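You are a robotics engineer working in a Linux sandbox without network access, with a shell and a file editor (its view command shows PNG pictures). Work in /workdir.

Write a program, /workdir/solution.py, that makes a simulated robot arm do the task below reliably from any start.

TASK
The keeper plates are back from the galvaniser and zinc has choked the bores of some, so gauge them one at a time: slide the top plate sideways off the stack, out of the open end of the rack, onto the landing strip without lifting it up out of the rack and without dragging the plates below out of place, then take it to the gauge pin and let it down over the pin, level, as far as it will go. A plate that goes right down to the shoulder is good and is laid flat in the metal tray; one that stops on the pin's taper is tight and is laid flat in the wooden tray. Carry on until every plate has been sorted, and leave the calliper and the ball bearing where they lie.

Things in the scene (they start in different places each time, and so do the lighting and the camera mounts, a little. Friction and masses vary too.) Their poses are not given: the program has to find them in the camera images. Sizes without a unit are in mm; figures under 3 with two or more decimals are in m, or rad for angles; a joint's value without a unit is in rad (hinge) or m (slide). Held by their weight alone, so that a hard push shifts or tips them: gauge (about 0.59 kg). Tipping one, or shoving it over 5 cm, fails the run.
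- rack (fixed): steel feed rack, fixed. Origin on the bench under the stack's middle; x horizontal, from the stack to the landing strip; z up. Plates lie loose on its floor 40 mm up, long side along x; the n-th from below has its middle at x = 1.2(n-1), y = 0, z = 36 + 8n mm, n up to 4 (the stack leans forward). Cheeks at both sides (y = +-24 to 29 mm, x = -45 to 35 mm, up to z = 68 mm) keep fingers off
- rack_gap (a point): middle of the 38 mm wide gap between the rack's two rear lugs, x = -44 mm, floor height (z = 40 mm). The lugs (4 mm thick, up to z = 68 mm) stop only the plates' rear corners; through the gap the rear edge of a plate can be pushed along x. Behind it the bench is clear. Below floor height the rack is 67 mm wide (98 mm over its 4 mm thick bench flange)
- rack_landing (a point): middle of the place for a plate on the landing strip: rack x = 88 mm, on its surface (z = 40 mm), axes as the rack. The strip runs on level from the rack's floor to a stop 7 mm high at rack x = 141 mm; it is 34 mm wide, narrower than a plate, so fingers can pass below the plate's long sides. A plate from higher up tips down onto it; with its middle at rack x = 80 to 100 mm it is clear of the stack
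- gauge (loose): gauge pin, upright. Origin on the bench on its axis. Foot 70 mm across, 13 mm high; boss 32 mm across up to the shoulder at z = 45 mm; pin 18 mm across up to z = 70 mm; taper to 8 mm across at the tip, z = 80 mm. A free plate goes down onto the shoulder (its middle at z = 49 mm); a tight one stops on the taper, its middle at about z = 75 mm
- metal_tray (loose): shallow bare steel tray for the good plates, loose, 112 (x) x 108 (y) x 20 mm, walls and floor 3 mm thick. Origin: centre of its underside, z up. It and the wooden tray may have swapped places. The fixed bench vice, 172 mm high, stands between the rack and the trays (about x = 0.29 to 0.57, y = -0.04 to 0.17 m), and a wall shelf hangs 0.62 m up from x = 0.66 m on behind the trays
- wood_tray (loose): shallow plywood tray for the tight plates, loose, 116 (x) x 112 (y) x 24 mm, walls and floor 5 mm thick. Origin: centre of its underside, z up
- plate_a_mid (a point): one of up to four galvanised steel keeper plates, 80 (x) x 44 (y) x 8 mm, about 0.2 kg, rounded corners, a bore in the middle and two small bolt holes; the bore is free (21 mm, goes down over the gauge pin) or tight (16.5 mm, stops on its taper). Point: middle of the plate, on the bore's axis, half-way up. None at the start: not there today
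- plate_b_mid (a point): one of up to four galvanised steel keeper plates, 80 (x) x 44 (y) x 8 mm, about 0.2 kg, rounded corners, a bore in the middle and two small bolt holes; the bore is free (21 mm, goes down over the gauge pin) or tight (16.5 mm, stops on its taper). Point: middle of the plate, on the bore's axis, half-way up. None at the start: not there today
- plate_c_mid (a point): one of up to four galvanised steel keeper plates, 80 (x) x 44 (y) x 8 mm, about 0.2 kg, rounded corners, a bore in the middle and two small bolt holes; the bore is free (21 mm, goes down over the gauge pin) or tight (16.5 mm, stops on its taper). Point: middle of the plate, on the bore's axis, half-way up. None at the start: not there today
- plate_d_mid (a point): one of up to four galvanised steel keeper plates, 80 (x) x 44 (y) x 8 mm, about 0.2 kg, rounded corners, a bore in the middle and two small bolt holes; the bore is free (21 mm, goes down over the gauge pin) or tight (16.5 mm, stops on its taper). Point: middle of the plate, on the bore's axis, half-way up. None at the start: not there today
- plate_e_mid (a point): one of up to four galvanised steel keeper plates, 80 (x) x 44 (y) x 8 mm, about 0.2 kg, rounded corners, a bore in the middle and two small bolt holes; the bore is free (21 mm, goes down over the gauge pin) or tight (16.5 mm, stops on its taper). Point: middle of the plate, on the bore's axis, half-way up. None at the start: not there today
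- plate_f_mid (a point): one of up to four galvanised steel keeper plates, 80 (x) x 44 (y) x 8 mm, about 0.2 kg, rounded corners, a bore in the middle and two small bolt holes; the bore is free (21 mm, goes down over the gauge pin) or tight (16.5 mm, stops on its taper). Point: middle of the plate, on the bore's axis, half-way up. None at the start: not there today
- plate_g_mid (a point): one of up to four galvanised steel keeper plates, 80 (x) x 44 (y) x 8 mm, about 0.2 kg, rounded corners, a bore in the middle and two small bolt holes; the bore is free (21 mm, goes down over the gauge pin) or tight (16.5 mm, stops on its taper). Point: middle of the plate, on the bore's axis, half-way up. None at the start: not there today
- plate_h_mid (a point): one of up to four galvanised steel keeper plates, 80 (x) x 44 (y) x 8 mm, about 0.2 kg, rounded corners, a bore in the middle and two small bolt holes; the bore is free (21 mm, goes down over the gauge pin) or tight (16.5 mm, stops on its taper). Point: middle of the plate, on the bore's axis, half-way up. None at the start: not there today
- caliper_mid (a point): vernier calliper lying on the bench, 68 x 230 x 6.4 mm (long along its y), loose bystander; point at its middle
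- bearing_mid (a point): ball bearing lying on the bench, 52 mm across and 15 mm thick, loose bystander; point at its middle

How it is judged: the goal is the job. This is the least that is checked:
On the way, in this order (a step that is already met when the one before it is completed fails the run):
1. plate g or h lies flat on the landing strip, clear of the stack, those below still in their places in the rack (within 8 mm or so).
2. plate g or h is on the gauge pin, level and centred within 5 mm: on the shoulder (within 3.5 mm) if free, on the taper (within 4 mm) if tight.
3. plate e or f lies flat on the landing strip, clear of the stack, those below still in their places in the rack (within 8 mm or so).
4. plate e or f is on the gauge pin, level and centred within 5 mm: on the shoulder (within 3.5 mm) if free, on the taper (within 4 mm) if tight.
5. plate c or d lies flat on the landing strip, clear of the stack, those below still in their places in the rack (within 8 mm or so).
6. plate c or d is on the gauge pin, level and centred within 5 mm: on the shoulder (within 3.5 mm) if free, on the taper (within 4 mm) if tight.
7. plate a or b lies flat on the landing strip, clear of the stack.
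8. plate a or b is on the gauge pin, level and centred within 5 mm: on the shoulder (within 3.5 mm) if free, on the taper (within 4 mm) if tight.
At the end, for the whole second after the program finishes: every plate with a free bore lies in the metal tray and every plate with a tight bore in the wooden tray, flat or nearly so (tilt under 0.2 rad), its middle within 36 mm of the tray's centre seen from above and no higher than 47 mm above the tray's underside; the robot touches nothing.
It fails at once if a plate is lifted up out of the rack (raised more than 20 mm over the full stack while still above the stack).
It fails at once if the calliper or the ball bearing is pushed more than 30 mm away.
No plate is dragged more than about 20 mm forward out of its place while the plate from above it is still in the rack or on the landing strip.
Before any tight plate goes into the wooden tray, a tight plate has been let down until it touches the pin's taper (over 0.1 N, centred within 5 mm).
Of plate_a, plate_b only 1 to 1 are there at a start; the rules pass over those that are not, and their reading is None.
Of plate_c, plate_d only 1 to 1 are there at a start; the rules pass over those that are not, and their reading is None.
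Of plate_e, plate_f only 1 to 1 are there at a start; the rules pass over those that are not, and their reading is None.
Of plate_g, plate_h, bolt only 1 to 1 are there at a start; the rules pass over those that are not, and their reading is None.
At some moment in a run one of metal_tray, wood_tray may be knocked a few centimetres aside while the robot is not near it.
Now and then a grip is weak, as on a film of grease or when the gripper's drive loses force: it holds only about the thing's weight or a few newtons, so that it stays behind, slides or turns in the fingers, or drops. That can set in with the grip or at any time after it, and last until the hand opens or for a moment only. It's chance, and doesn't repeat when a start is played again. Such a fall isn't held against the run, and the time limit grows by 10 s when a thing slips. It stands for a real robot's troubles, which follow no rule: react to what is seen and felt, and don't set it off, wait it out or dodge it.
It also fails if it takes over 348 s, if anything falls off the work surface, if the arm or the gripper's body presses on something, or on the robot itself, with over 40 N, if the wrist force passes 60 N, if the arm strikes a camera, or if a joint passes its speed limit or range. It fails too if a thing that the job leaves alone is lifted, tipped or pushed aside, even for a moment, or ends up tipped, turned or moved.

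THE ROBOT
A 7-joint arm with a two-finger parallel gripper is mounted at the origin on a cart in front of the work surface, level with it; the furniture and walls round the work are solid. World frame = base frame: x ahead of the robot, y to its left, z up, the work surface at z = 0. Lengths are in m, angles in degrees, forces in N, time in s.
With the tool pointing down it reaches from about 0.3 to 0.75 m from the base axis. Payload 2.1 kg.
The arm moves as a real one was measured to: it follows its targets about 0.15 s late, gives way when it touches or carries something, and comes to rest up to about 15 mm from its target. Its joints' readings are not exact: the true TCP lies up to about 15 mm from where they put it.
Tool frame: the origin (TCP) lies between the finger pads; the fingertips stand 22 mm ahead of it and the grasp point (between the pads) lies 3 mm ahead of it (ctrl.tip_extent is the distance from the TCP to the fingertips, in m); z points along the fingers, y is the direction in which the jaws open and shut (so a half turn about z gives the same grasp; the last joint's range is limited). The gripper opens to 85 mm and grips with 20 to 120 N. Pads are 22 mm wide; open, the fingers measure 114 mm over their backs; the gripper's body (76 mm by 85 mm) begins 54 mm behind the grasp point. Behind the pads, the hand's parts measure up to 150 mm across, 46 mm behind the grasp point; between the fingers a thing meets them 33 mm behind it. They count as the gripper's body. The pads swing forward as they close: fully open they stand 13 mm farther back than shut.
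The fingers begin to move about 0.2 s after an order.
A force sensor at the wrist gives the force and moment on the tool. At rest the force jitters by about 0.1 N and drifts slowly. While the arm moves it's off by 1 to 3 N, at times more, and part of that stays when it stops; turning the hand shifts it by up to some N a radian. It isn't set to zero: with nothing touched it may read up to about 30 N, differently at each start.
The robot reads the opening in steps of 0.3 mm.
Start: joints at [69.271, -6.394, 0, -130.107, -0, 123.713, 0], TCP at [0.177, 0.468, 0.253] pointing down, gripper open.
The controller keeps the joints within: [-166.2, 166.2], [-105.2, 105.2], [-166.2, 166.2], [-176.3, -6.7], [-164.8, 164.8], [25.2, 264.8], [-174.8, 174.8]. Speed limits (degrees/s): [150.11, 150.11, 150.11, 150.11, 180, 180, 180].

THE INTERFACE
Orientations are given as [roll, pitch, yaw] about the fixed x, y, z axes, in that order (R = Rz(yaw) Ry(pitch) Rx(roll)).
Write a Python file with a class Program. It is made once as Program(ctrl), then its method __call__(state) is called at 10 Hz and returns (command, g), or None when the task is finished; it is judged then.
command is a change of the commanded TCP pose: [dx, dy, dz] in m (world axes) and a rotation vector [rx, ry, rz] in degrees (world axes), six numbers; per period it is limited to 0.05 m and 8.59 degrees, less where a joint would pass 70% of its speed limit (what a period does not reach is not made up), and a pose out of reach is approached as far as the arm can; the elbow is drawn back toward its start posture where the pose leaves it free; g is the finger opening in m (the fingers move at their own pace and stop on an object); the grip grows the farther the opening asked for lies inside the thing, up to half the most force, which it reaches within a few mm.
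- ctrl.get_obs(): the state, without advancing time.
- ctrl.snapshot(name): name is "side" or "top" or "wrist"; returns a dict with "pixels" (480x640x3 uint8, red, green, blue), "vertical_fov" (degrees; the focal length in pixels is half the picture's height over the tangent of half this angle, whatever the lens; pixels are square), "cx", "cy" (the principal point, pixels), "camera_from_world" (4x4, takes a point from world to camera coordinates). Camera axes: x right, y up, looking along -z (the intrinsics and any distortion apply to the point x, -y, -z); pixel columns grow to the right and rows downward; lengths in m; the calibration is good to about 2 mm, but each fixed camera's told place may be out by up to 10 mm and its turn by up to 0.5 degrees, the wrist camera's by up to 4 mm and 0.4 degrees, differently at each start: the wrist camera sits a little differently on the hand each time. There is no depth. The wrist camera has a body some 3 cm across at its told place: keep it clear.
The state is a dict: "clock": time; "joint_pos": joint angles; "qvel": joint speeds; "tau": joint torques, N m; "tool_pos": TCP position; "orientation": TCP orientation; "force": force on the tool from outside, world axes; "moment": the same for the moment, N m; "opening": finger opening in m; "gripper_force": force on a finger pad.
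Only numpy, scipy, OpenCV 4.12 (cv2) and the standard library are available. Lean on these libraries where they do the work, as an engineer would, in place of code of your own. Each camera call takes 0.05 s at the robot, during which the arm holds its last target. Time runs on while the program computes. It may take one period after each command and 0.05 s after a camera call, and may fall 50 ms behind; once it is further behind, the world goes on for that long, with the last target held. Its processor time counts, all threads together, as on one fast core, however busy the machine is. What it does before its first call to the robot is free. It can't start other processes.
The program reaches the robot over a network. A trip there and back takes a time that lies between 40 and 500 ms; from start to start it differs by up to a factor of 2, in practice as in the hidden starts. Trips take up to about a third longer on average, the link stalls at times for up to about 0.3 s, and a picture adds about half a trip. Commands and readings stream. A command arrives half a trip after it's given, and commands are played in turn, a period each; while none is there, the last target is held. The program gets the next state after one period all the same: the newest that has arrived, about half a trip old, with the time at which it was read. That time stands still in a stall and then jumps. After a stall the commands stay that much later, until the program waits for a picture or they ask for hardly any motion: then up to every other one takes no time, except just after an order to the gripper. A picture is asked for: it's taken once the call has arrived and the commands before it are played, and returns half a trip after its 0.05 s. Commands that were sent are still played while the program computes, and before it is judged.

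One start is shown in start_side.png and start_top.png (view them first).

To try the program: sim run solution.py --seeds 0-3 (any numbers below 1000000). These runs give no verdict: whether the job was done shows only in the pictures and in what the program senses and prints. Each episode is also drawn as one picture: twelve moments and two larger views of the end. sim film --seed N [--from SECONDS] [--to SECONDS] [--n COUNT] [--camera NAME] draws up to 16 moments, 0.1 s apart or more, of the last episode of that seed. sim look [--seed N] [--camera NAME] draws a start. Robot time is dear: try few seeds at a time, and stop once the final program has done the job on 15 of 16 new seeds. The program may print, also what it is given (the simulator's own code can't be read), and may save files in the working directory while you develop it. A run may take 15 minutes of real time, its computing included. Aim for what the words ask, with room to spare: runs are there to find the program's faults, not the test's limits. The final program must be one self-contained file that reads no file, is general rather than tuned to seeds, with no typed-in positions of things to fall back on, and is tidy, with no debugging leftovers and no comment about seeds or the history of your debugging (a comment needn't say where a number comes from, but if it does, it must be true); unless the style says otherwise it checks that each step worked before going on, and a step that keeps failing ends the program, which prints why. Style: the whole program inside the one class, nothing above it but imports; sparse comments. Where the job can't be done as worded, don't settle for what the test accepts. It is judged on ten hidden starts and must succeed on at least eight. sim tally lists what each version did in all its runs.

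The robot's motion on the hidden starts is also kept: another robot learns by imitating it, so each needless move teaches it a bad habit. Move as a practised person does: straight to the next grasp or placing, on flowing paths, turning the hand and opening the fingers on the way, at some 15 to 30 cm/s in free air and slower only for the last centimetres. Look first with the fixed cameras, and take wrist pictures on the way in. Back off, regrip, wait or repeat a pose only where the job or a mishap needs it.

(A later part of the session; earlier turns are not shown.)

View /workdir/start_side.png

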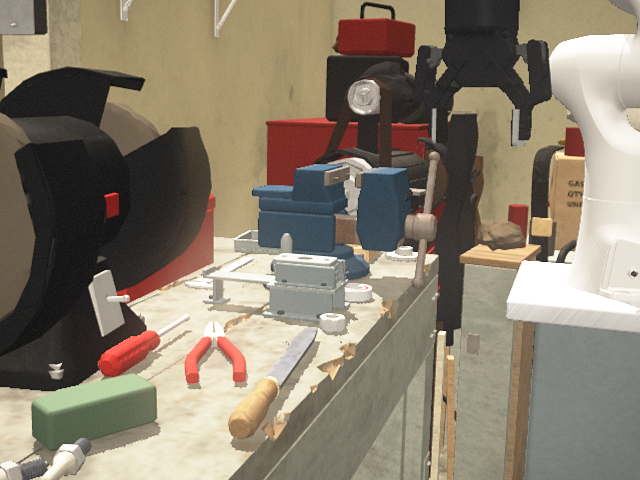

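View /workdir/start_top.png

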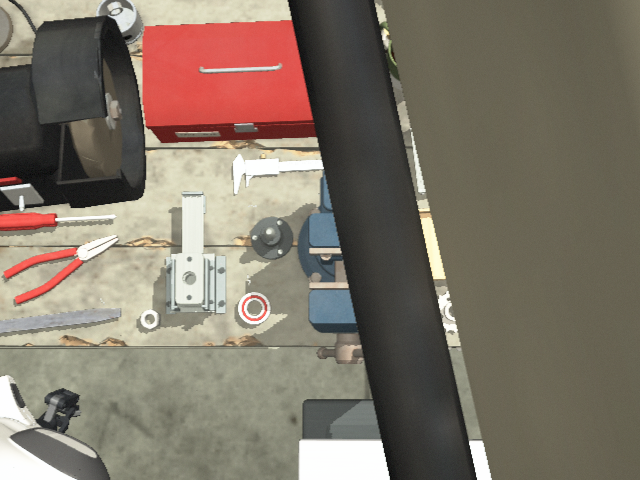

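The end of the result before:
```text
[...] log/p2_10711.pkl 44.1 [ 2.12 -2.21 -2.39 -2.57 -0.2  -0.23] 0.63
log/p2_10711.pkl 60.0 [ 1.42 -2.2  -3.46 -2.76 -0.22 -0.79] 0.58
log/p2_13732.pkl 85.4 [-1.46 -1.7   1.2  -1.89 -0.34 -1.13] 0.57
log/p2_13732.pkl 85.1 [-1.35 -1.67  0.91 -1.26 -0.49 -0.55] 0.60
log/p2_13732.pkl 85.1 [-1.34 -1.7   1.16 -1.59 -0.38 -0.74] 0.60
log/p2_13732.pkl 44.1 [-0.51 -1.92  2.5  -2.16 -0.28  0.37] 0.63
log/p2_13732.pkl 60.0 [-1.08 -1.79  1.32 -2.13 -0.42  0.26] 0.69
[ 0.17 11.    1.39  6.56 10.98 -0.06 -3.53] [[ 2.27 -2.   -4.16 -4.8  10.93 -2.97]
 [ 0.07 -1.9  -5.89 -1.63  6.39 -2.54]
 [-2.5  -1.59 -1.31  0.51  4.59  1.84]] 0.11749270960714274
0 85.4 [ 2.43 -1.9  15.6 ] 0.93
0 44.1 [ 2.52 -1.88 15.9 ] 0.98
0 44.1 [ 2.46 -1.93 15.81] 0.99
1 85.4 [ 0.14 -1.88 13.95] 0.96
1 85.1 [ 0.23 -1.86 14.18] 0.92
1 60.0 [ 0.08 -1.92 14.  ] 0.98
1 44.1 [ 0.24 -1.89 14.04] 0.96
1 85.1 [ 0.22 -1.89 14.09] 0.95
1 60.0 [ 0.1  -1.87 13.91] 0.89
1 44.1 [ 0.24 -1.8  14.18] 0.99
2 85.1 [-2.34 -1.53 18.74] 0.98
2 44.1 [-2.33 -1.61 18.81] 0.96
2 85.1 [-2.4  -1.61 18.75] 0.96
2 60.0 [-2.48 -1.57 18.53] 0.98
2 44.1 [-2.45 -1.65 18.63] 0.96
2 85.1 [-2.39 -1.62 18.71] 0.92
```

```bash
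cd /workdir; sed -i "s/line((-a\[1\],s\*(h+1),z),(-a\[1\],s\*(h+6.5),z),-s\*0,.8)/line((-a[1],s*(h+1),z-a[7]),(-a[1],s*(h+5.5),z-a[7]),0,.6)/; s/a=np.array(\[0,11,2.2,7.5,11,0,0\])/a=np.array([.17,11,1.4,6.6,11,0,0,3])/; s/z\[7+6\*si:13+6\*si\]/z[8+6*si:14+6*si]/; s/o.x\[7+6\*si:13+6\*si\]/o.x[8+6*si:14+6*si]/; s/sig=np.r_\[1,.3,1,1,1,1,1,/sig=np.r_[1,.3,1,1,1,1,1,3,/; s/o.x\[:7\],o.x\[7:\]/o.x[:8],o.x[8:]/" v4.py; python3 v4.py | tail -32
```

```text
log/p1.pkl 85.1 [ 2.24 -2.03 -0.96 -3.01  0.2  -1.82] 0.91
log/p1.pkl 44.1 [ 2.48 -1.98 -0.88 -2.    0.26 -0.8 ] 0.93
log/p1.pkl 44.1 [ 2.65 -2.01 -1.2  -1.64  0.27 -0.84] 0.87
log/p2_10711.pkl 85.4 [ 0.04 -1.93 -2.83 -1.56  0.22 -1.49] 0.93
log/p2_10711.pkl 85.1 [ 0.17 -1.89 -2.98 -1.1   0.31 -0.73] 0.90
log/p2_10711.pkl 85.1 [ 0.14 -1.92 -2.55 -1.16  0.39 -1.42] 0.90
log/p2_10711.pkl 44.1 [ 0.32 -1.9  -2.68 -1.21  0.06 -1.06] 0.98
log/p2_10711.pkl 60.0 [ 0.05 -1.96 -2.85 -1.22  0.14 -1.29] 0.94
log/p2_13732.pkl 85.4 [-2.48 -1.6   1.93  0.92  0.02  0.99] 0.94
log/p2_13732.pkl 85.1 [-2.37 -1.5   1.99 -0.04  0.08  0.38] 0.94
log/p2_13732.pkl 85.1 [-2.41 -1.55  1.99  0.12  0.03  0.63] 0.93
log/p2_13732.pkl 44.1 [-2.24 -1.62  2.12 -0.45  0.06 -0.33] 0.98
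log/p2_13732.pkl 60.0 [-2.4  -1.59  1.79  0.01 -0.04  0.37] 0.98
[ 0.15 11.    1.37  6.54 10.97 -0.04  0.12  3.84] [[ 2.18 -1.97 -0.6  -5.37  7.16 -2.98]
 [-0.01 -1.88 -2.31 -1.54  3.48 -2.66]
 [-2.6  -1.58  2.29  0.6   1.11  2.05]] 0.1233380502703513
0 85.4 [ 2.27 -1.86 19.22] 0.88
0 44.1 [ 2.38 -1.84 19.48] 0.94
0 44.1 [ 2.31 -1.89 19.36] 0.98
1 85.4 [ 0.01 -1.86 17.58] 0.92
1 85.1 [ 0.1  -1.84 17.82] 0.91
1 60.0 [-0.04 -1.9  17.61] 0.95
1 44.1 [ 0.1  -1.87 17.62] 0.95
1 85.1 [ 0.09 -1.87 17.75] 0.94
1 60.0 [-0.02 -1.85 17.52] 0.91
1 44.1 [ 0.11 -1.79 17.77] 0.98
2 85.1 [-2.51 -1.53 22.36] 0.97
2 44.1 [-2.49 -1.59 22.37] 0.95
2 85.1 [-2.57 -1.6  22.38] 0.97
2 60.0 [-2.62 -1.57 22.1 ] 0.97
2 44.1 [-2.6  -1.63 22.2 ] 0.91
2 85.1 [-2.55 -1.62 22.36] 0.93
```

```bash
cd /workdir; python3 -c "
import cv2,numpy as np,pickle
def ch(a):
    a=a.astype(np.float32);r,g,b=a[...,2],a[...,1],a[...,0];y=(r+g)/2
    return np.clip(128+500*((y-b)/(y+b+10)-.1),0,255).astype('uint8')
im=[ch(cv2.imread(f'looks/top_{i}.png'))[100:340,300:540] for i in (8,9,10,11,12,15,17,20,22,23,24,25,27,29,30,32,34,35,37,39,43,14,16,19)]
L,P=pickle.load(open('log/p1.pkl','rb'));w=[ch(p[1]['pixels'][...,::-1]) for p in P if p[0]=='wrist'][6:]
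cv2.imwrite('m.png',np.vstack([np.hstack(im[i*8:i*8+8]) for i in range(3)]+[np.hstack(w)]))
"
```

View /workdir/m.png

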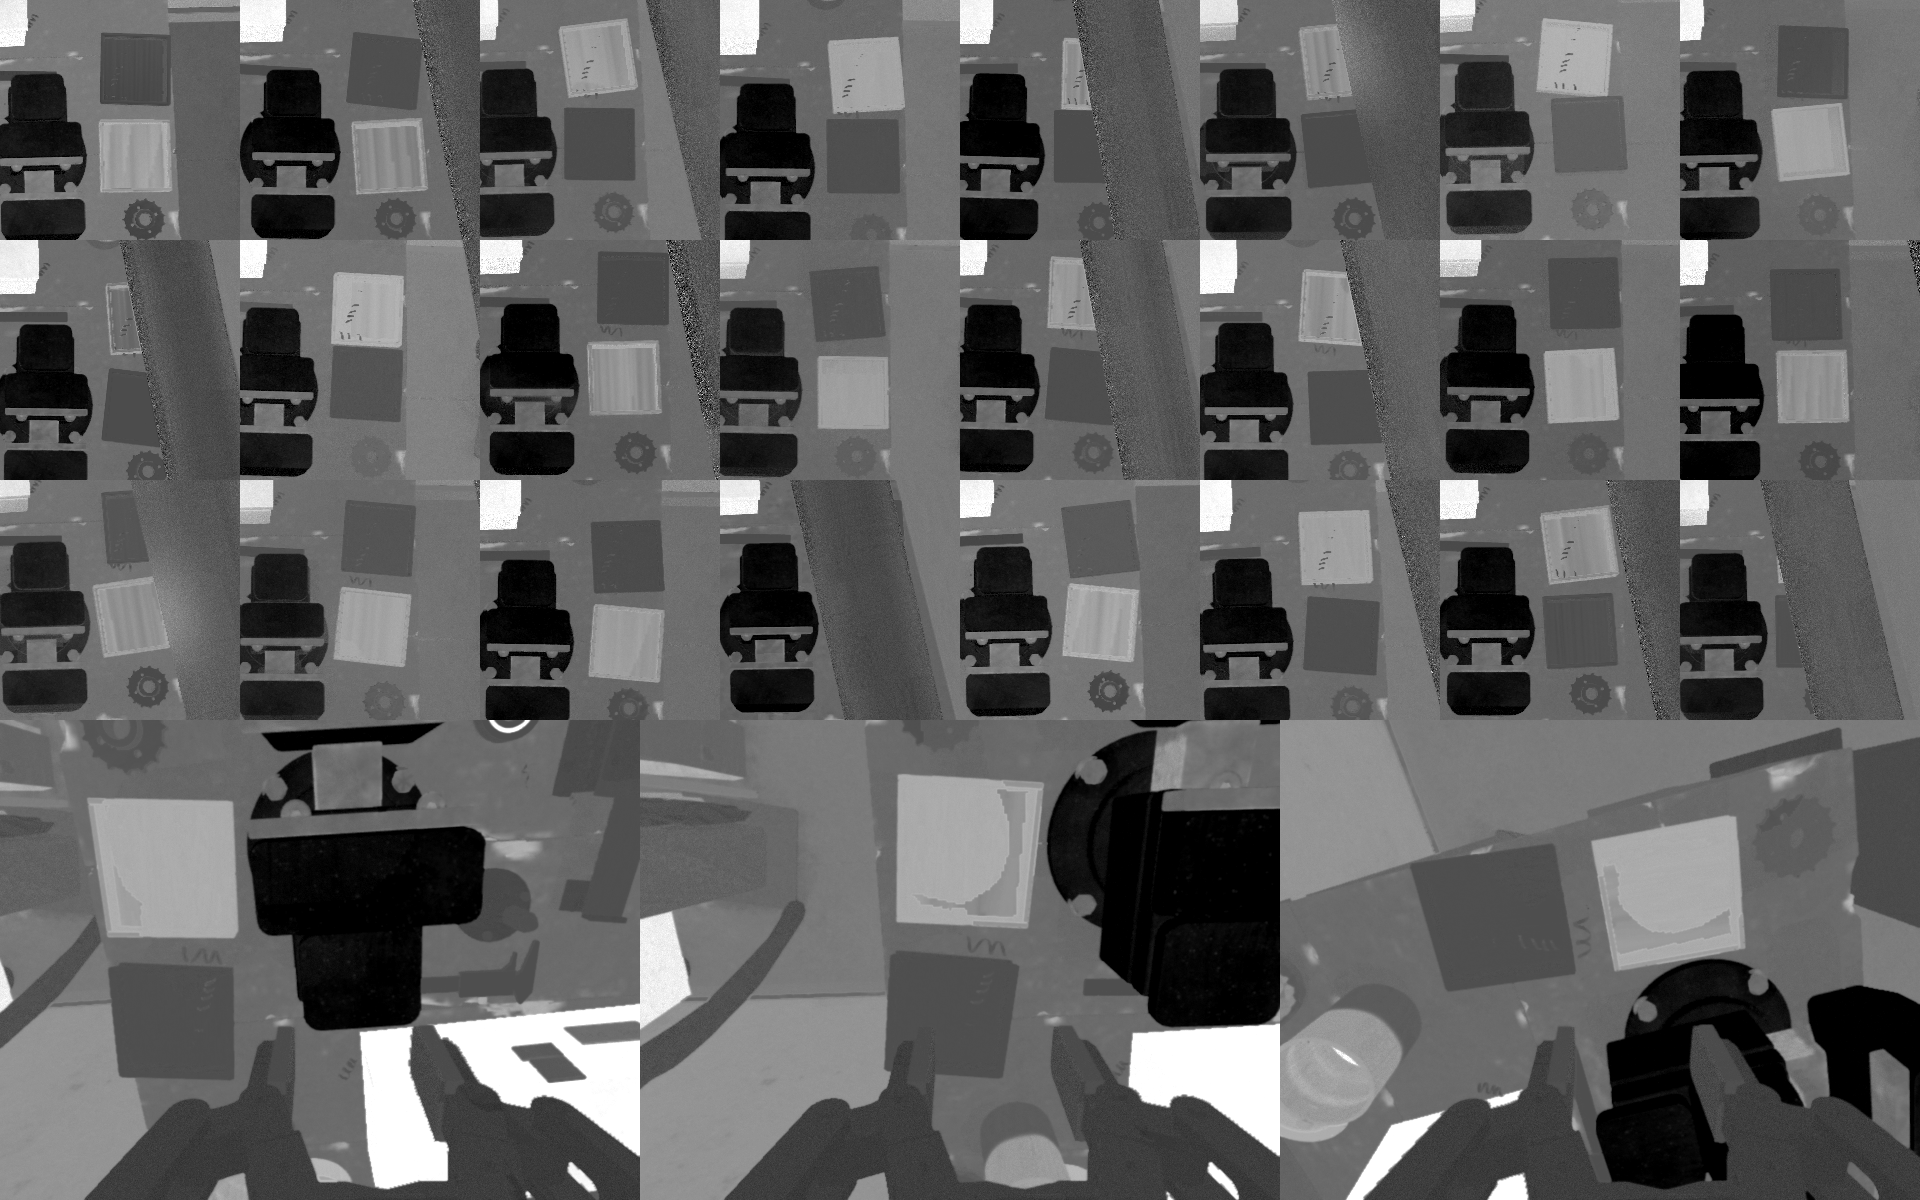

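```bash
cd /workdir; cat > solution.py <<'E'
from types import SimpleNamespace

import cv2
import numpy as np
from scipy.optimize import brentq
from scipy.spatial.transform import Rotation


class Program:
    """Pushes the plates off the stack, gauges them on the pin and lays them in the trays.

    Poses are [x, y, z, roll, pitch, yaw] in m and rad; outlines are drawn in mm.
    """

    DT = 0.1
    LINKS = [(0, .333, 0), (0, 0, -90), (0, .316, 90), (.0825, 0, 90),
             (-.0825, .384, -90), (0, 0, 90), (.088, .2584, 90)]
    START = np.radians([69.271, -6.394, 0, -130.107, 0, 123.713, 0])
    DOWN = np.diag([1., -1, -1, 1])

    # How the arm follows its target: springs and dampers at joints and tool, dry friction, sag.
    JOINT_SPRING = np.array([85, 52.8, 65, 48.3, 34.5, 24.6, 13.7])
    JOINT_DAMPER = np.array([4, 9.6, 4.6, 7.8, 3.7, 2.4, 1.6])
    TOOL_SPRING = np.array([285, 280, 580, 4, 3.1, 10.1])
    TOOL_DAMPER = np.array([21, 22, 33, 1.2, 1.2, 1.7])
    FRICTION = np.array([.76, 1.1, .63, .88, .76, .87, .47])
    SAG = np.array([.05, 1.7, .16, -.7, -.15, .1, -.06])
    ELBOW_GAIN = 0.063
    LAG = 0.1

    PLATE_WEIGHT = 2.0
    GRIP, RELEASE, WIDE = 0.032, 0.054, 0.064
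    VICE_TOP, VICE_Y = 0.172, (-0.04, 0.17)
    TRAYS = {"metal": (112, 108, 20, 3, -1), "wood": (116, 112, 24, 5, 1)}
    FAST, SLOW = 0.25, 0.05
    BRIGHTNESS, YELLOWNESS = 0, 1

    def __init__(self, ctrl):
        self.ctrl = ctrl
        self.state = None
        self.opening = 0.085
        self.load = 0.0
        self.target = self.kinematics(self.START)[0]
        self.slide = np.zeros(7)
        self.elbow = 0.0
        # Estimated from the wrist pictures: joint offsets (7), camera mount (6), rack x, y, yaw.
        self.calib = np.zeros(16)
        self.calib_info = self.information([.008, .006, .008, .006, .025, .008, .008]
                                           + [.0025] * 3 + [.003] * 3 + [.05, .05, .2])
        self.trays = {}
        self.filled = {"metal": 0, "wood": 0}
        self.job = self.run()

    def __call__(self, state):
        self.state = state
        try:
            return next(self.job, None)
        except RuntimeError as why:
            print("Stopped:", why)
            return None

    # ---- geometry

    @staticmethod
    def matrix(pose):
        T = np.eye(4)
        T[:3, :3] = Rotation.from_euler("xyz", pose[3:6]).as_matrix()
        T[:3, 3] = pose[:3]
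        return T

    @staticmethod
    def pose(T):
        return np.r_[T[:3, 3], Rotation.from_matrix(T[:3, :3]).as_euler("xyz")]

    @staticmethod
    def twist(to, start):
        return np.r_[to[:3, 3] - start[:3, 3], Rotation.from_matrix(to[:3, :3] @ start[:3, :3].T).as_rotvec()]

    @staticmethod
    def information(sigmas):
        return np.diag(np.asarray(sigmas, float) ** -2)

    @staticmethod
    def beside(pose, x=0.0, y=0.0, z=0.0, turn=0.0):
        """The level pose at height z that lies x, y from the given one along its own axes."""
        c, s = np.cos(pose[5]), np.sin(pose[5])
        return np.array([pose[0] + c * x - s * y, pose[1] + s * x + c * y, z, 0, 0, pose[5] + turn])

    @staticmethod
    def tip(opening):
        """How far the fingertips stand ahead of the TCP; the pads swing on a 57.5 mm link."""
        return np.sqrt(.0575 ** 2 - (opening / 2 - .0057) ** 2) - .0352

    def kinematics(self, q):
        T, frames = np.eye(4), []
        for (a, d, twist), c, s in zip(self.LINKS, np.cos(q), np.sin(q)):
            ca, sa = (1, 0) if twist == 0 else (0, np.sign(twist))
            T = T @ [[c, -s, 0, a], [s * ca, c * ca, -sa, -d * sa], [s * sa, c * sa, ca, d * ca], [0, 0, 0, 1]]
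            frames.append(T[:3, 2:])
        axes, origins = np.transpose(frames, (2, 0, 1))
        return T, np.vstack([np.cross(axes, T[:3, 3] - origins).T, axes.T])

    def hand(self, q):
        """True pose of the hand at the given joint readings; zero angles point it down."""
        return self.pose(self.kinematics(q + self.calib[:7])[0] @ self.DOWN)

    def planned(self):
        return self.hand(self.q)

    def measured(self):
        return self.hand(np.radians(self.state["joint_pos"]))

    def rack(self, calib=None):
        x, y, yaw = (self.calib if calib is None else calib)[13:]
        return np.array([x, y, 0, 0, 0, yaw])

    # ---- motion

    def step(self, goal):
        """One command: the goal plus the lead that overcomes friction, damping and sag."""
        T, J = self.kinematics(self.q + self.calib[:7])
        motion = np.linalg.pinv(J) @ self.twist(self.matrix(goal) @ self.DOWN, T)
        swivel = np.linalg.svd(J)[2][-1]
        give = np.linalg.inv(np.diag(self.JOINT_SPRING) + J.T * self.TOOL_SPRING @ J)
        damper = (np.diag(self.JOINT_DAMPER) + J.T * self.TOOL_DAMPER @ J) / self.DT

        def follow(amount):
            dq = motion + amount * swivel
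            slide = np.clip(self.slide + np.clip(dq / 4e-4, -1.2, 1.2), -1, 1)
            return dq, slide, give @ (self.FRICTION * slide + damper @ dq - self.SAG + J[2] * self.load)

        self.elbow -= self.ELBOW_GAIN * (swivel[2] * self.q[2] + swivel[2] ** 2 * self.elbow * np.sign(swivel[2]))* np.sign(swivel[2])
        swivel = swivel * np.sign(swivel[2])
        amount = brentq(lambda a: swivel @ follow(a)[2] + a - self.elbow, -1, 1, xtol=1e-6)
        dq, self.slide, lead = follow(amount)
        self.elbow -= amount
        self.q = self.q + dq
        command = self.twist(self.kinematics(self.q + lead - dq * self.LAG / self.DT)[0], self.target)
        command *= min(1, .045 / (np.linalg.norm(command[:3]) + 1e-9), .14 / (np.linalg.norm(command[3:]) + 1e-9))
        self.target[:3, 3] += command[:3]
        self.target[:3, :3] = Rotation.from_rotvec(command[3:]).as_matrix() @ self.target[:3, :3]
        return np.r_[command[:3], np.degrees(command[3:])], self.opening

    def move(self, *legs, blend=0.5, watch=None):
        """Flow through legs of (pose, speed[, opening from there on]); False if watch() cuts it short."""
        poses, times, orders = [self.planned()], [0.0], []
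        for goal, speed, *opening in legs:
            change = goal - poses[-1]
            orders += [(times[-1] + blend / 2, g) for g in opening]
            times.append(times[-1] + max(np.linalg.norm(change[:3]) / speed, np.linalg.norm(change[3:]) / 1.1, 1e-3))
            poses.append(goal)
        delays = np.linspace(0, blend, 21)
        weights = np.hanning(23)[1:-1] / np.hanning(23).sum()
        for t in np.arange(1, np.ceil((times[-1] + blend) / self.DT - .3) + 1) * self.DT:
            if watch and not watch():
                return False
            while orders and orders[0][0] <= t:
                self.opening = orders.pop(0)[1]
            yield self.step(np.array([weights @ np.interp(t - delays, times, p) for p in np.transpose(poses)]))
        return True

    def wait(self, done, limit):
        goal = self.planned()
        for _ in range(round(limit / self.DT)):
            if done():
                return True
            yield self.step(goal)
        return done()

    def lower(self, floor, speed=0.025):
        """Let the hand down until what it holds is stopped; True then, False on reaching the floor height."""
        goal = self.planned()
        forces, track = [self.state["force"][2]], []
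        for _ in range(100):
            z, now = self.measured()[2], self.state["clock"]
            if z > goal[2] - 1 and len(forces) < 5:
                forces.append(self.state["force"][2])
            track.append((now, z))
            earlier = [h for t, h in track if t <= now - .25]
            still = bool(earlier) and earlier[-1] - z < .0006
            if still and self.state["force"][2] - np.median(forces) > 4 and z - goal[2] > .004:
                return True
            if still and z < floor + .002:
                return False
            goal[2] = min(goal[2], max(goal[2] - speed * self.DT, z - .013, floor))
            yield self.step(goal)
        return True

    def set_fingers(self, opening):
        self.opening = opening
        yield from self.wait(lambda: self.state["opening"] > opening - .003, 2)

    def holding(self):
        return .040 < self.state["opening"] < .048

    # ---- outlines: rows of point, tangent, sign of the contrast to the left, image channel

    @staticmethod
    def line(a, b, sign=0, channel=0, step=3):
        a, b = np.array(a, float), np.array(b, float)
        length = np.linalg.norm(b - a)
        n = max(2, int(length / step))
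        points = a + np.outer((np.arange(n) + .5) / n, b - a)
        return np.c_[points / 1e3, np.tile([*(b - a) / length, sign, channel], (n, 1))]

    @staticmethod
    def ring(x, y, z, radius, sign, channel=0, n=16):
        angles = np.arange(n) * 2 * np.pi / n
        c, s = np.cos(angles), np.sin(angles)
        points = np.c_[x + radius * c, y + radius * s, np.full(n, z)]
        return np.c_[points / 1e3, -s, c, np.tile([0, sign, channel], (n, 1))]

    def pad_outline(self, opening):
        z, y = self.tip(opening) * 1e3, opening * 500 + .15
        return np.vstack([edge for s in (1, -1) for edge in (
            self.line((-11, s * (y + 1), z - 3.8), (-11, s * (y + 5.5), z - 3.8), step=.6),
            self.line((-11, s * (y + 1.37), z - 2), (-11, s * (y + 1.37), z - 34), -s),
            self.line((-11, s * (y + 6.54), z - 15), (-11, s * (y + 6.54), z - 34), s),
            self.line((-9, s * y, z), (9, s * y, z), s, step=2),
            self.line((11, s * y, z - 2), (11, s * y, z - 24), s, step=2))])

    def plate_outline(self, x=0.0, z=0.0):
        """The top face of a plate whose middle is at x, z; the first 40 rows are its bolt holes."""
        z += 4
        return np.vstack([self.ring(x + s * 30, 0, z, 4, -1, n=20) for s in (-1, 1)]
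                         + [self.line((x - 28, s * 21.8, z), (x + 28, s * 21.8, z), step=4) for s in (-1, 1)]
                         + [self.line((x + s * 39.5, -14, z), (x + s * 39.5, 14, z), step=5) for s in (-1, 1)])

    def rack_outline(self, strip_from=65):
        sides = [edge for s in (1, -1) for edge in (
            self.line((strip_from, s * 16.6, 40), (139, s * 16.6, 40)),
            self.line((-46, s * 48.3, 4), (35, s * 48.3, 4), step=4),
            self.ring(-32.3, s * 43, 6.3, 5, -1, n=10),
            self.ring(21.7, s * 43, 6.3, 5, -1, n=10))]
        return np.vstack(sides + [self.line((141, -15, 40), (141, 15, 40), 1),
                                  self.line((141, -15, 47), (141, 15, 47), -1),
                                  self.line((-47.9, -30, 40), (-47.9, 30, 40))])

    def stack_outline(self, count):
        return np.vstack([self.plate_outline(1.2 * (count - 1), 36 + 8 * count), self.rack_outline()])

    def gauge_outline(self, towards):
        """The gauge as seen from the given horizontal direction."""
        foot = self.ring(0, 0, 12, 34.8, -1, self.YELLOWNESS, 48)
        foot[foot[:, :2] @ towards > 0, 2] = .001
        pin = self.ring(0, 0, 45, 9, 1, n=20)
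        x, y = 9 * towards[::-1] * [1, -1] / np.linalg.norm(towards)
        return np.vstack([foot, foot * [1, 1, 1, 1, 1, 1, 1, 0], pin[pin[:, :2] @ towards > 0]]
                         + [self.line((s * x, s * y, 47), (s * x, s * y, 69)) for s in (1, -1)
                            if np.linalg.norm(towards) > .2])

    def tray_outline(self, kind, eye):
        length, width, height, _, sign = self.TRAYS[kind]
        corners = np.array([(1, -1), (1, 1), (-1, 1), (-1, -1)]) * [length / 2, width / 2]
        edges = []
        for a, b in zip(corners, np.roll(corners, -1, 0)):
            z = 0 if (eye * 1e3 - a) @ (a + b) > 0 else height
            edges.append(self.line((*a, z), (*b, z), sign, self.YELLOWNESS, 4))
        return np.vstack(edges)

    # ---- vision

    def look(self, camera):
        shot = self.ctrl.snapshot(camera)
        self.state = self.ctrl.get_obs()
        rgb = cv2.GaussianBlur(shot["pixels"].astype(np.float32), (0, 0), .7)
        warm, blue = (rgb[..., 0] + rgb[..., 1]) / 2, rgb[..., 2]
        grey = cv2.cvtColor(rgb, cv2.COLOR_RGB2GRAY)
        yellowness = (warm - blue) / (warm + blue + 10)
        # Each layer: the slope that makes a clear edge there, and the slopes along x and y.
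        layers = [np.dstack([clear, cv2.Sobel(image, -1, 1, 0, scale=1 / 8), cv2.Sobel(image, -1, 0, 1, scale=1 / 8)])
                  for image, clear in ((grey, .06 * (grey + 20)), (yellowness, .008 + .4 / (grey + 5)))]
        view = SimpleNamespace(layers=layers, yellowness=yellowness, told=np.array(shot["camera_from_world"]),
                               focal=len(grey) / 2 / np.tan(np.radians(shot["vertical_fov"]) / 2),
                               centre=np.array([shot["cx"], shot["cy"]]), q=None)
        if camera == "wrist":
            view.q = np.radians(self.state["joint_pos"])
            T, J = self.kinematics(view.q)
            if self.mount is None:
                self.mount = view.told @ T
            view.q += np.linalg.pinv(J) @ self.twist(np.linalg.inv(view.told) @ self.mount, T)
        return view

    def camera_from_hand(self, calib):
        return self.mount @ self.matrix(calib[7:13])

    def camera_from_world(self, view, calib=None):
        if view.q is None:
            return view.told
        calib = self.calib if calib is None else calib
        return self.camera_from_hand(calib) @ np.linalg.inv(self.kinematics(view.q + calib[:7])[0])

    def eye(self, view):
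        return np.linalg.inv(self.camera_from_world(view))[:3, 3]

    @staticmethod
    def project(view, T, points):
        p = points @ T[:3, :3].T + T[:3, 3]
        return view.centre + view.focal * p[:, :2] / p[:, 2:] * [-1, 1]

    def match(self, view, T, outline, reach):
        """For each outline point, the nearest fitting image edge along its normal."""
        uv = self.project(view, T, outline[:, :3])
        along = self.project(view, T, outline[:, :3] + 1e-4 * outline[:, 3:6]) - uv
        along /= np.linalg.norm(along, axis=1, keepdims=True)
        normal = along[:, ::-1] * [1, -1]
        offsets = np.arange(-reach - .5, reach + .6, .5)
        grid = (uv[:, None] + offsets[:, None] * normal[:, None]).astype(np.float32)
        samples = np.where(outline[:, 7, None, None] == self.BRIGHTNESS,
                           *[cv2.remap(layer, grid, None, cv2.INTER_LINEAR) for layer in view.layers])
        slope = (samples[..., 1:] * normal[:, None]).sum(2)
        slope = np.where(outline[:, 6:7] == 0, abs(slope), slope * outline[:, 6:7])
        skew = abs((samples[..., 1:] * along[:, None]).sum(2))[:, 1:-1]
        before, peak, after = slope[:, :-2], slope[:, 1:-1], slope[:, 2:]
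        strength = np.minimum(peak / (samples[:, 1:-1, 0] + 1e-6), 1)
        is_edge = (peak >= before) & (peak > after) & (skew < .45 * peak) & (strength > .2)
        score = is_edge * strength * np.exp(-(offsets[1:-1] / reach) ** 2)
        best = np.arange(len(uv)), score.argmax(1)
        found = score[best] > 0
        shift = offsets[1:-1][best[1]] + .25 * (after - before)[best] / np.maximum((2 * peak - before - after)[best], 1e-9)
        return found, (uv + shift[:, None] * normal)[found], normal[found]

    def fit(self, view, outline, place, guess, info, reaches=(6, 3, 2)):
        """Draw the outline, put before the camera by place(x), onto the image edges."""
        x = np.array(guess, float)
        for reach in reaches:
            found, edges, normals = self.match(view, place(x), outline, reach)

            def errors(x):
                return ((self.project(view, place(x), outline[found, :3]) - edges) * normals).sum(1)

            error = errors(x)
            J = np.transpose([(errors(x + d) - error) / 1e-5 for d in 1e-5 * np.eye(len(x))])
            change = np.zeros(len(x))
            for _ in range(6):
                weighted = J.T / (1 + ((error + J @ change) / (.25 * reach)) ** 2)
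                change = -np.linalg.solve(weighted @ J + info, weighted @ error + info @ (x - guess))
            x += change
        hits = np.zeros(len(outline), bool)
        hits[found] = abs(errors(x)) < 1
        return SimpleNamespace(x=x, hits=hits, info=info + weighted @ J)

    def search(self, view, outline, around, span, turns, cell):
        """Best match of the outline within span of a level pose, in the picture laid flat."""
        eye, height = self.eye(view), around[2] + outline[:, 2].mean()
        half = int(np.hypot(*outline[:, :2].T).max() * 1.15 / cell) + 10
        xs, ys = (around[i] + cell * np.arange(-n, n + 1)
                  for i, n in enumerate(half + (np.broadcast_to(span, 2) / cell).astype(int)))
        grid = np.stack([*np.meshgrid(xs, ys), np.full((len(ys), len(xs)), height)], -1)
        uv = self.project(view, self.camera_from_world(view), grid.reshape(-1, 3)).reshape(len(ys), len(xs), 2)
        fields = {}
        for channel in np.unique(outline[:, 7]).astype(int):
            clear, du, dv = cv2.split(cv2.remap(view.layers[channel], uv.astype(np.float32), None, cv2.INTER_LINEAR))
            slope = sum(d * (np.gradient(uv[..., i], axis=1) + 1j * np.gradient(uv[..., i], axis=0))
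                        for i, d in enumerate((du, dv)))
            unit, size = slope / (abs(slope) + 1e-9), np.hypot(du, dv)
            signed = unit * size / (size + .6 * clear + 1e-6)
            field = np.dstack([signed.real, signed.imag, (signed * unit).real, (signed * unit).imag])
            fields[channel] = cv2.GaussianBlur(field.astype(np.float32), (0, 0), .6)

        def flat(points):
            return (eye + (points - eye) * (height - eye[2]) / (points[:, 2:] - eye[2]) - around[:3])[:, :2] / cell

        best = (-np.inf, None)
        for turn in turns:
            R = Rotation.from_euler("z", around[5] + turn).as_matrix()
            points = outline[:, :3] @ R.T + around[:3]
            normal = 1j * ((flat(points + 1e-4 * outline[:, 3:6] @ R.T) - flat(points)) @ [1, 1j])
            normal /= abs(normal)
            signed, either = normal * outline[:, 6], normal ** 2 * (outline[:, 6] == 0)
            cells = np.clip(np.round(flat(points)).astype(int) + half, 0, 2 * half)
            stamps = np.zeros((2, 2 * half + 1, 2 * half + 1, 4), np.float32)
            np.add.at(stamps, (outline[:, 7].astype(int), cells[:, 1], cells[:, 0]),
                      np.c_[signed.real, signed.imag, either.real, either.imag])
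            scores = sum(cv2.matchTemplate(field, stamps[c], cv2.TM_CCORR) for c, field in fields.items())
            _, score, _, (i, j) = cv2.minMaxLoc(scores)
            if score > best[0]:
                best = score, np.array([xs[i + half], ys[j + half], around[2], 0, 0, around[5] + turn])
        return best[1]

    def locate(self, view, outline, guess, sigmas, reaches=(6, 3, 2)):
        camera = self.camera_from_world(view)
        return self.fit(view, outline, lambda x: camera @ self.matrix(x), guess, self.information(sigmas), reaches)

    def fit_rack(self, view, outline, reaches):
        return self.fit(view, outline, lambda c: self.camera_from_world(view, c) @ self.matrix(self.rack(c)),
                        self.calib, self.calib_info, reaches)

    def calibrate_mount(self, view):
        outline = self.pad_outline(self.state["opening"])
        rough = self.fit(view, outline[outline[:, 6] != 0], self.camera_from_hand, self.calib, self.calib_info, (20, 10, 5))
        fine = self.fit(view, outline, self.camera_from_hand, rough.x, self.calib_info, (3, 2, 2))
        if fine.hits.mean() < .6:
            raise RuntimeError("the finger pads are not seen in the wrist picture")
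        self.calib, self.calib_info = fine.x, fine.info

    def find_gauge(self, view, around, span):
        around, cell = self.beside(around, turn=-around[5]), .001 if view.q is not None else .0015
        for span in (span, .006):
            towards = self.eye(view) - around[:3]
            outline = self.gauge_outline(towards[:2] / towards[2])
            around = self.search(view, outline, around, span, [0], cell)
        fit = self.locate(view, outline, around, [.01, .01, .001, 1e-4, 1e-4, 1e-4], (4, 2, 2))
        return self.beside(fit.x) if fit.hits.mean() > .35 else None

    def find_tray(self, view, kind, around, span, needed):
        for span, turns in ((span, np.arange(-24, 25, 6)), (.008, (-3, 0, 3))):
            outline = self.tray_outline(kind, np.linalg.solve(self.matrix(around), [*self.eye(view), 1])[:2])
            around = self.search(view, outline, around, span, np.radians(turns), .002)
        fit = self.locate(view, outline, around, [.01, .01, .003, 1e-4, 1e-4, .1], (5, 3, 3))
        return self.beside(fit.x) if fit.hits.mean() > needed else None

    def find_plate(self, view, around, span, turns, sigmas=(.01, .01, .002, .01, .01, .2)):
        outline = self.plate_outline()
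        fit = self.locate(view, outline, self.search(view, outline, around, span, np.radians(turns), .001), sigmas)
        return fit.x if min(fit.hits[:20].mean(), fit.hits[20:40].mean()) > .45 else None

    def find_held(self, view):
        """Pose of the plate in the level hand frame."""
        camera = self.camera_from_hand(self.calib) @ self.DOWN
        fit = self.fit(view, self.plate_outline(), lambda x: camera @ self.matrix(x), self.held,
                       self.information([.005, .001, .004, .01, .05, .02]), (10, 5, 2, 2))
        return fit.x if fit.hits[:20].mean() > .45 and fit.hits.mean() > .4 else None

    # ---- the job

    def run(self):
        self.mount = None
        self.q = np.radians(self.state["joint_pos"])
        count = yield from self.survey()
        top = self.beside(self.rack(), .0012 * (count - 1))
        while count:
            plate, top = yield from self.slide_off(count, top)
            count -= 1
            yield from self.pick(plate)
            kind = yield from self.gauge_plate()
            yield from self.lay(kind, count, top)
            print(f"Plate {count + 1} laid in the {kind} tray")

    def survey(self):
        """Find things from above, then the rack from close by; returns the number of plates."""
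        view = self.look("top")
        near_side = np.array([.47, self.VICE_Y[1] + .14, 0, 0, 0, 0])
        outline = self.stack_outline(4)
        rack = self.search(view, outline, near_side, .15, np.radians(np.arange(-28, 29, 4)), .0015)
        rack = self.search(view, outline, rack, .01, np.radians([-2, 0, 2]), .0015)
        self.gauge = self.find_gauge(view, near_side, .15)
        if self.gauge is None:
            raise RuntimeError("the gauge is not seen from above")
        self.far_side = np.array([.52, self.VICE_Y[0] - .06, 0, 0, 0, 0])
        self.trays = {kind: self.find_tray(view, kind, self.far_side, (.16, .07), .55) for kind in self.TRAYS}
        self.calibrate_mount(self.look("wrist"))

        yield from self.move((self.beside(rack, -.02, z=.155), self.FAST), blend=.6)
        view = self.look("wrist")
        self.calib[13:] = self.search(view, outline, rack, .03, np.radians([-3, 0, 3]), .001)[[0, 1, 5]]
        fits = {count: self.fit_rack(view, self.stack_outline(count), (8, 5, 3, 2)) for count in (3, 4)}
        count = max(fits, key=lambda n: fits[n].hits.sum())
        if fits[count].hits.mean() < .4:
            raise RuntimeError("the rack is not seen in the wrist picture")
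        self.calib, self.calib_info = fits[count].x, fits[count].info
        shift = self.beside(self.rack() - rack, turn=rack[5] - self.rack()[5])
        self.gauge += shift
        self.trays = {kind: tray + shift for kind, tray in self.trays.items() if tray is not None}
        return count

    def push_start(self, count, top):
        rear = np.linalg.solve(self.matrix(self.rack()), [*top[:3], 1])[0] - .04
        return self.beside(self.rack(), min(rear - .017, -.05), z=.0358 + .008 * count + self.tip(0))

    def slide_off(self, count, top):
        """Push the top plate onto the landing strip; returns its pose and that of the next in the stack."""
        start = self.push_start(count, top)
        above = self.beside(start, z=.115)
        height = start[2]
        yield from self.move((above, .09, 0.0), (self.beside(start, z=height + .012), .12), (start, self.SLOW), blend=.4)
        rack = self.rack()
        yield from self.move((self.beside(rack, -.04, z=height), .035), (self.beside(rack, .039, z=height), .07),
                             (self.beside(rack, .045, z=.1), .12), (self.beside(rack, .084, z=.105), .12, self.WIDE), blend=.4)
        view = self.look("wrist")
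        plate = self.find_plate(view, self.beside(rack, .088, z=.044), (.025, .015), range(-12, 13, 4))
        if plate is None:
            raise RuntimeError("the plate has not landed flat on the strip")
        if count > 1:
            top = self.find_plate(view, self.beside(rack, .005, z=.028 + .008 * count), (.02, .006), (-3, 0, 3))
        return plate, top

    def pick(self, plate):
        depth = self.tip(.044) - .004
        grasp = self.beside(plate, z=.044 + depth)
        yield from self.move((self.beside(grasp, z=grasp[2] + .015), .12), (grasp, self.SLOW), blend=.4)
        self.opening = self.GRIP
        if not (yield from self.wait(lambda: self.holding() and self.state["gripper_force"] > 10, 2)):
            raise RuntimeError("no grip")
        self.held = np.array([0, 0, -depth, 0, 0, 0])
        self.load = self.PLATE_WEIGHT

    def carrying(self, place, z, yaw):
        """Hand pose that puts the held plate's middle over a place, at height z."""
        return self.beside(np.r_[place[:5], yaw], -self.held[0], -self.held[1], z - self.held[2])

    def gauge_plate(self):
        here = self.planned()
        vantage = self.beside(self.beside(self.gauge, turn=-.4), 0, .055, .12)
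        yield from self.move((self.beside(here, .004, z=here[2] + .008), self.SLOW), (self.beside(here, .006, z=.112), .18),
                             (vantage, .18))
        view = self.look("wrist")
        self.held, self.gauge = self.find_held(view), self.find_gauge(view, self.gauge, .025)
        if self.held is None or self.gauge is None:
            raise RuntimeError("plate or gauge not seen")
        yaw = -1.05
        yield from self.move((self.carrying(self.gauge, .1, yaw), .15), (self.carrying(self.gauge, .084, yaw), self.SLOW))
        stopped = yield from self.lower(self.carrying(self.gauge, .04, yaw)[2])
        height = self.measured()[2] + self.held[2]
        print("gauge", stopped, height)
        return "wood" if height > .062 else "metal"

    def lay(self, kind, count, top):
        here, clear = self.planned(), self.VICE_TOP + .05
        legs = [(self.beside(here, z=.1), .09), (self.beside(here, z=clear - .015, turn=.15), self.FAST)]
        crest = np.array([(here[0] + self.far_side[0]) / 2, .06, clear + .005, 0, 0, -.15])
        if kind not in self.trays:
            yield from self.move(*legs, (crest, self.FAST))
            view = self.look("wrist")
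            for other in self.TRAYS:
                self.trays[other] = self.find_tray(view, other, self.far_side, (.16, .07), .3)
            legs = []
        else:
            legs.append((np.array([here[0], .15, clear + .005, 0, 0, -.6]), self.FAST))
        tray = self.trays[kind]
        yield from self.move(*legs, (self.beside(tray, .015, .02, clear), self.FAST), (self.beside(tray, .015, z=.18), self.FAST))
        view = self.look("wrist")
        tray = self.trays[kind] = self.find_tray(view, kind, tray, .07, .3)
        self.held = self.find_held(view)
        rest = self.TRAYS[kind][3] / 1e3 + .004 + .008 * self.filled[kind]
        yield from self.move((self.carrying(tray, .1, tray[5]), self.FAST), (self.carrying(tray, rest + .025, tray[5]), .18),
                             (self.carrying(tray, rest + .006, tray[5]), self.SLOW))
        stopped = yield from self.lower(self.carrying(tray, rest - .014, tray[5])[2])
        print("tray", stopped, self.measured()[2] + self.held[2] - rest)
        self.load = 0.0
        self.opening = self.RELEASE
        here = self.beside(self.planned(), z=self.measured()[2])
        yield from self.move((here, self.SLOW), blend=.2)
        yield from self.set_fingers(self.RELEASE)
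        self.filled[kind] += 1
        if not count:
            yield from self.move((self.beside(here, z=here[2] + .02), .1), (self.beside(here, z=.13), self.FAST))
            return
        start = self.push_start(count, top)
        yield from self.move((self.beside(here, z=here[2] + .02), .1), (self.beside(here, z=clear), self.FAST),
                             (self.beside(start, 0, -.11, clear), self.FAST, 0.0), (self.beside(start, z=.125), self.FAST))
E
python3 - <<'E'
s=open('/workdir/solution.py').read()
a=s.index("        self.elbow -= self.ELBOW_GAIN"); b=s.index("        amount = brentq")
s=s[:a]+"        self.elbow -= self.ELBOW_GAIN * swivel[2] * (self.q[2] + swivel[2] * self.elbow)\n"+s[b:]
s=s.replace("        swivel = np.linalg.svd(J)[2][-1]\n","        swivel = np.linalg.svd(J)[2][-1]\n        swivel *= np.sign(swivel[2])\n")
open('/workdir/solution.py','w').write(s)
E
cat > t_top.py <<'E'
import pickle,cv2,glob,time,numpy as np
from solution import Program
np.set_printoptions(precision=1,suppress=True,linewidth=200)
L,P=pickle.load(open('log/p1.pkl','rb'))
class C:
    def snapshot(s,n): return s.p
    def get_obs(s): return L[0][0]
c=C();out=[]
for i in range(8,44):
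    c.p=dict(P[0][1]);c.p['pixels']=cv2.imread(f'looks/top_{i}.png')[...,::-1].copy();im=c.p['pixels'][...,::-1].copy()
    g=Program(c);t=time.process_time();v=g.look('top');H=[]
    loc=g.locate
    def l2(*a,**k):
        f=loc(*a,**k);H.append(round(f.hits.mean(),2));return f
    g.locate=l2
    near=np.array([.47,.31,0,0,0,0]);o=g.stack_outline(4)
    r=g.search(v,o,near,.15,np.radians(np.arange(-28,29,4)),.0015);r=g.search(v,o,r,.01,np.radians([-2,0,2]),.0015)
    ga=g.find_gauge(v,near,.15);tr=[g.find_tray(v,k,np.array([.52,-.1,0,0,0,0]),(.16,.07),.55) for k in g.TRAYS]
    print(i,np.array(H)*100,'%.2f'%(time.process_time()-t))
    for x,o,col in [(r,o,(0,255,0)),(ga,g.gauge_outline(np.array([-.1,0])),(0,255,0)),(tr[0],g.tray_outline('metal',np.zeros(2)),(255,0,0)),(tr[1],g.tray_outline('wood',np.zeros(2)),(0,0,255))]:
        if x is not None:
            for u in g.project(v,v.told@g.matrix(x),o[:,:3]): cv2.circle(im,tuple(np.round(u).astype(int).tolist()),1,col,-1)
    out.append(cv2.resize(im[100:370,130:530],None,fx=.8,fy=.8,interpolation=cv2.INTER_AREA))
cv2.imwrite('m.png',np.vstack([np.hstack(out[i*6:i*6+6]) for i in range(6)]))
E
OMP_NUM_THREADS=1 python3 t_top.py | paste - - -
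```

View /workdir/m.png

```text
8 [84. 73. 96.] 0.43	9 [73. 75. 98.] 0.40	10 [73. 93. 94.] 0.39
11 [80. 50. 94.] 0.39	12 [77. 51. 46.] 0.41	13 [86. 38. 27.] 0.40
14 [91. 50. 95.] 0.38	15 [77. 49. 63.] 0.37	16 [76. 65. 97.] 0.37
17 [75. 47. 96.] 0.36	18 [76. 48. 47.] 0.37	19 [78. 39. 28.] 0.37
20 [89. 74. 97.] 0.37	21 [73. 36. 23.] 0.37	22 [75. 52. 43.] 0.38
23 [80. 64. 95.] 0.37	24 [ 76.  49. 100.] 0.38	25 [82. 95. 95.] 0.38
26 [82. 19. 27.] 0.38	27 [76. 54. 51.] 0.38	28 [77. 83. 98.] 0.37
29 [87. 55. 69.] 0.38	30 [78. 77. 96.] 0.38	31 [78. 59. 88.] 0.38
32 [88. 74. 96.] 0.39	33 [72. 14. 25.] 0.41	34 [82. 42. 62.] 0.40
35 [82. 74. 98.] 0.40	36 [82. 44. 90.] 0.42	37 [78. 96. 98.] 0.40
38 [84. 39. 27.] 0.39	39 [72. 33. 25.] 0.39	40 [82. 34. 23.] 0.40
41 [86. 45. 92.] 0.41	42 [74. 32. 34.] 0.39	43 [83. 85. 99.] 0.39
```

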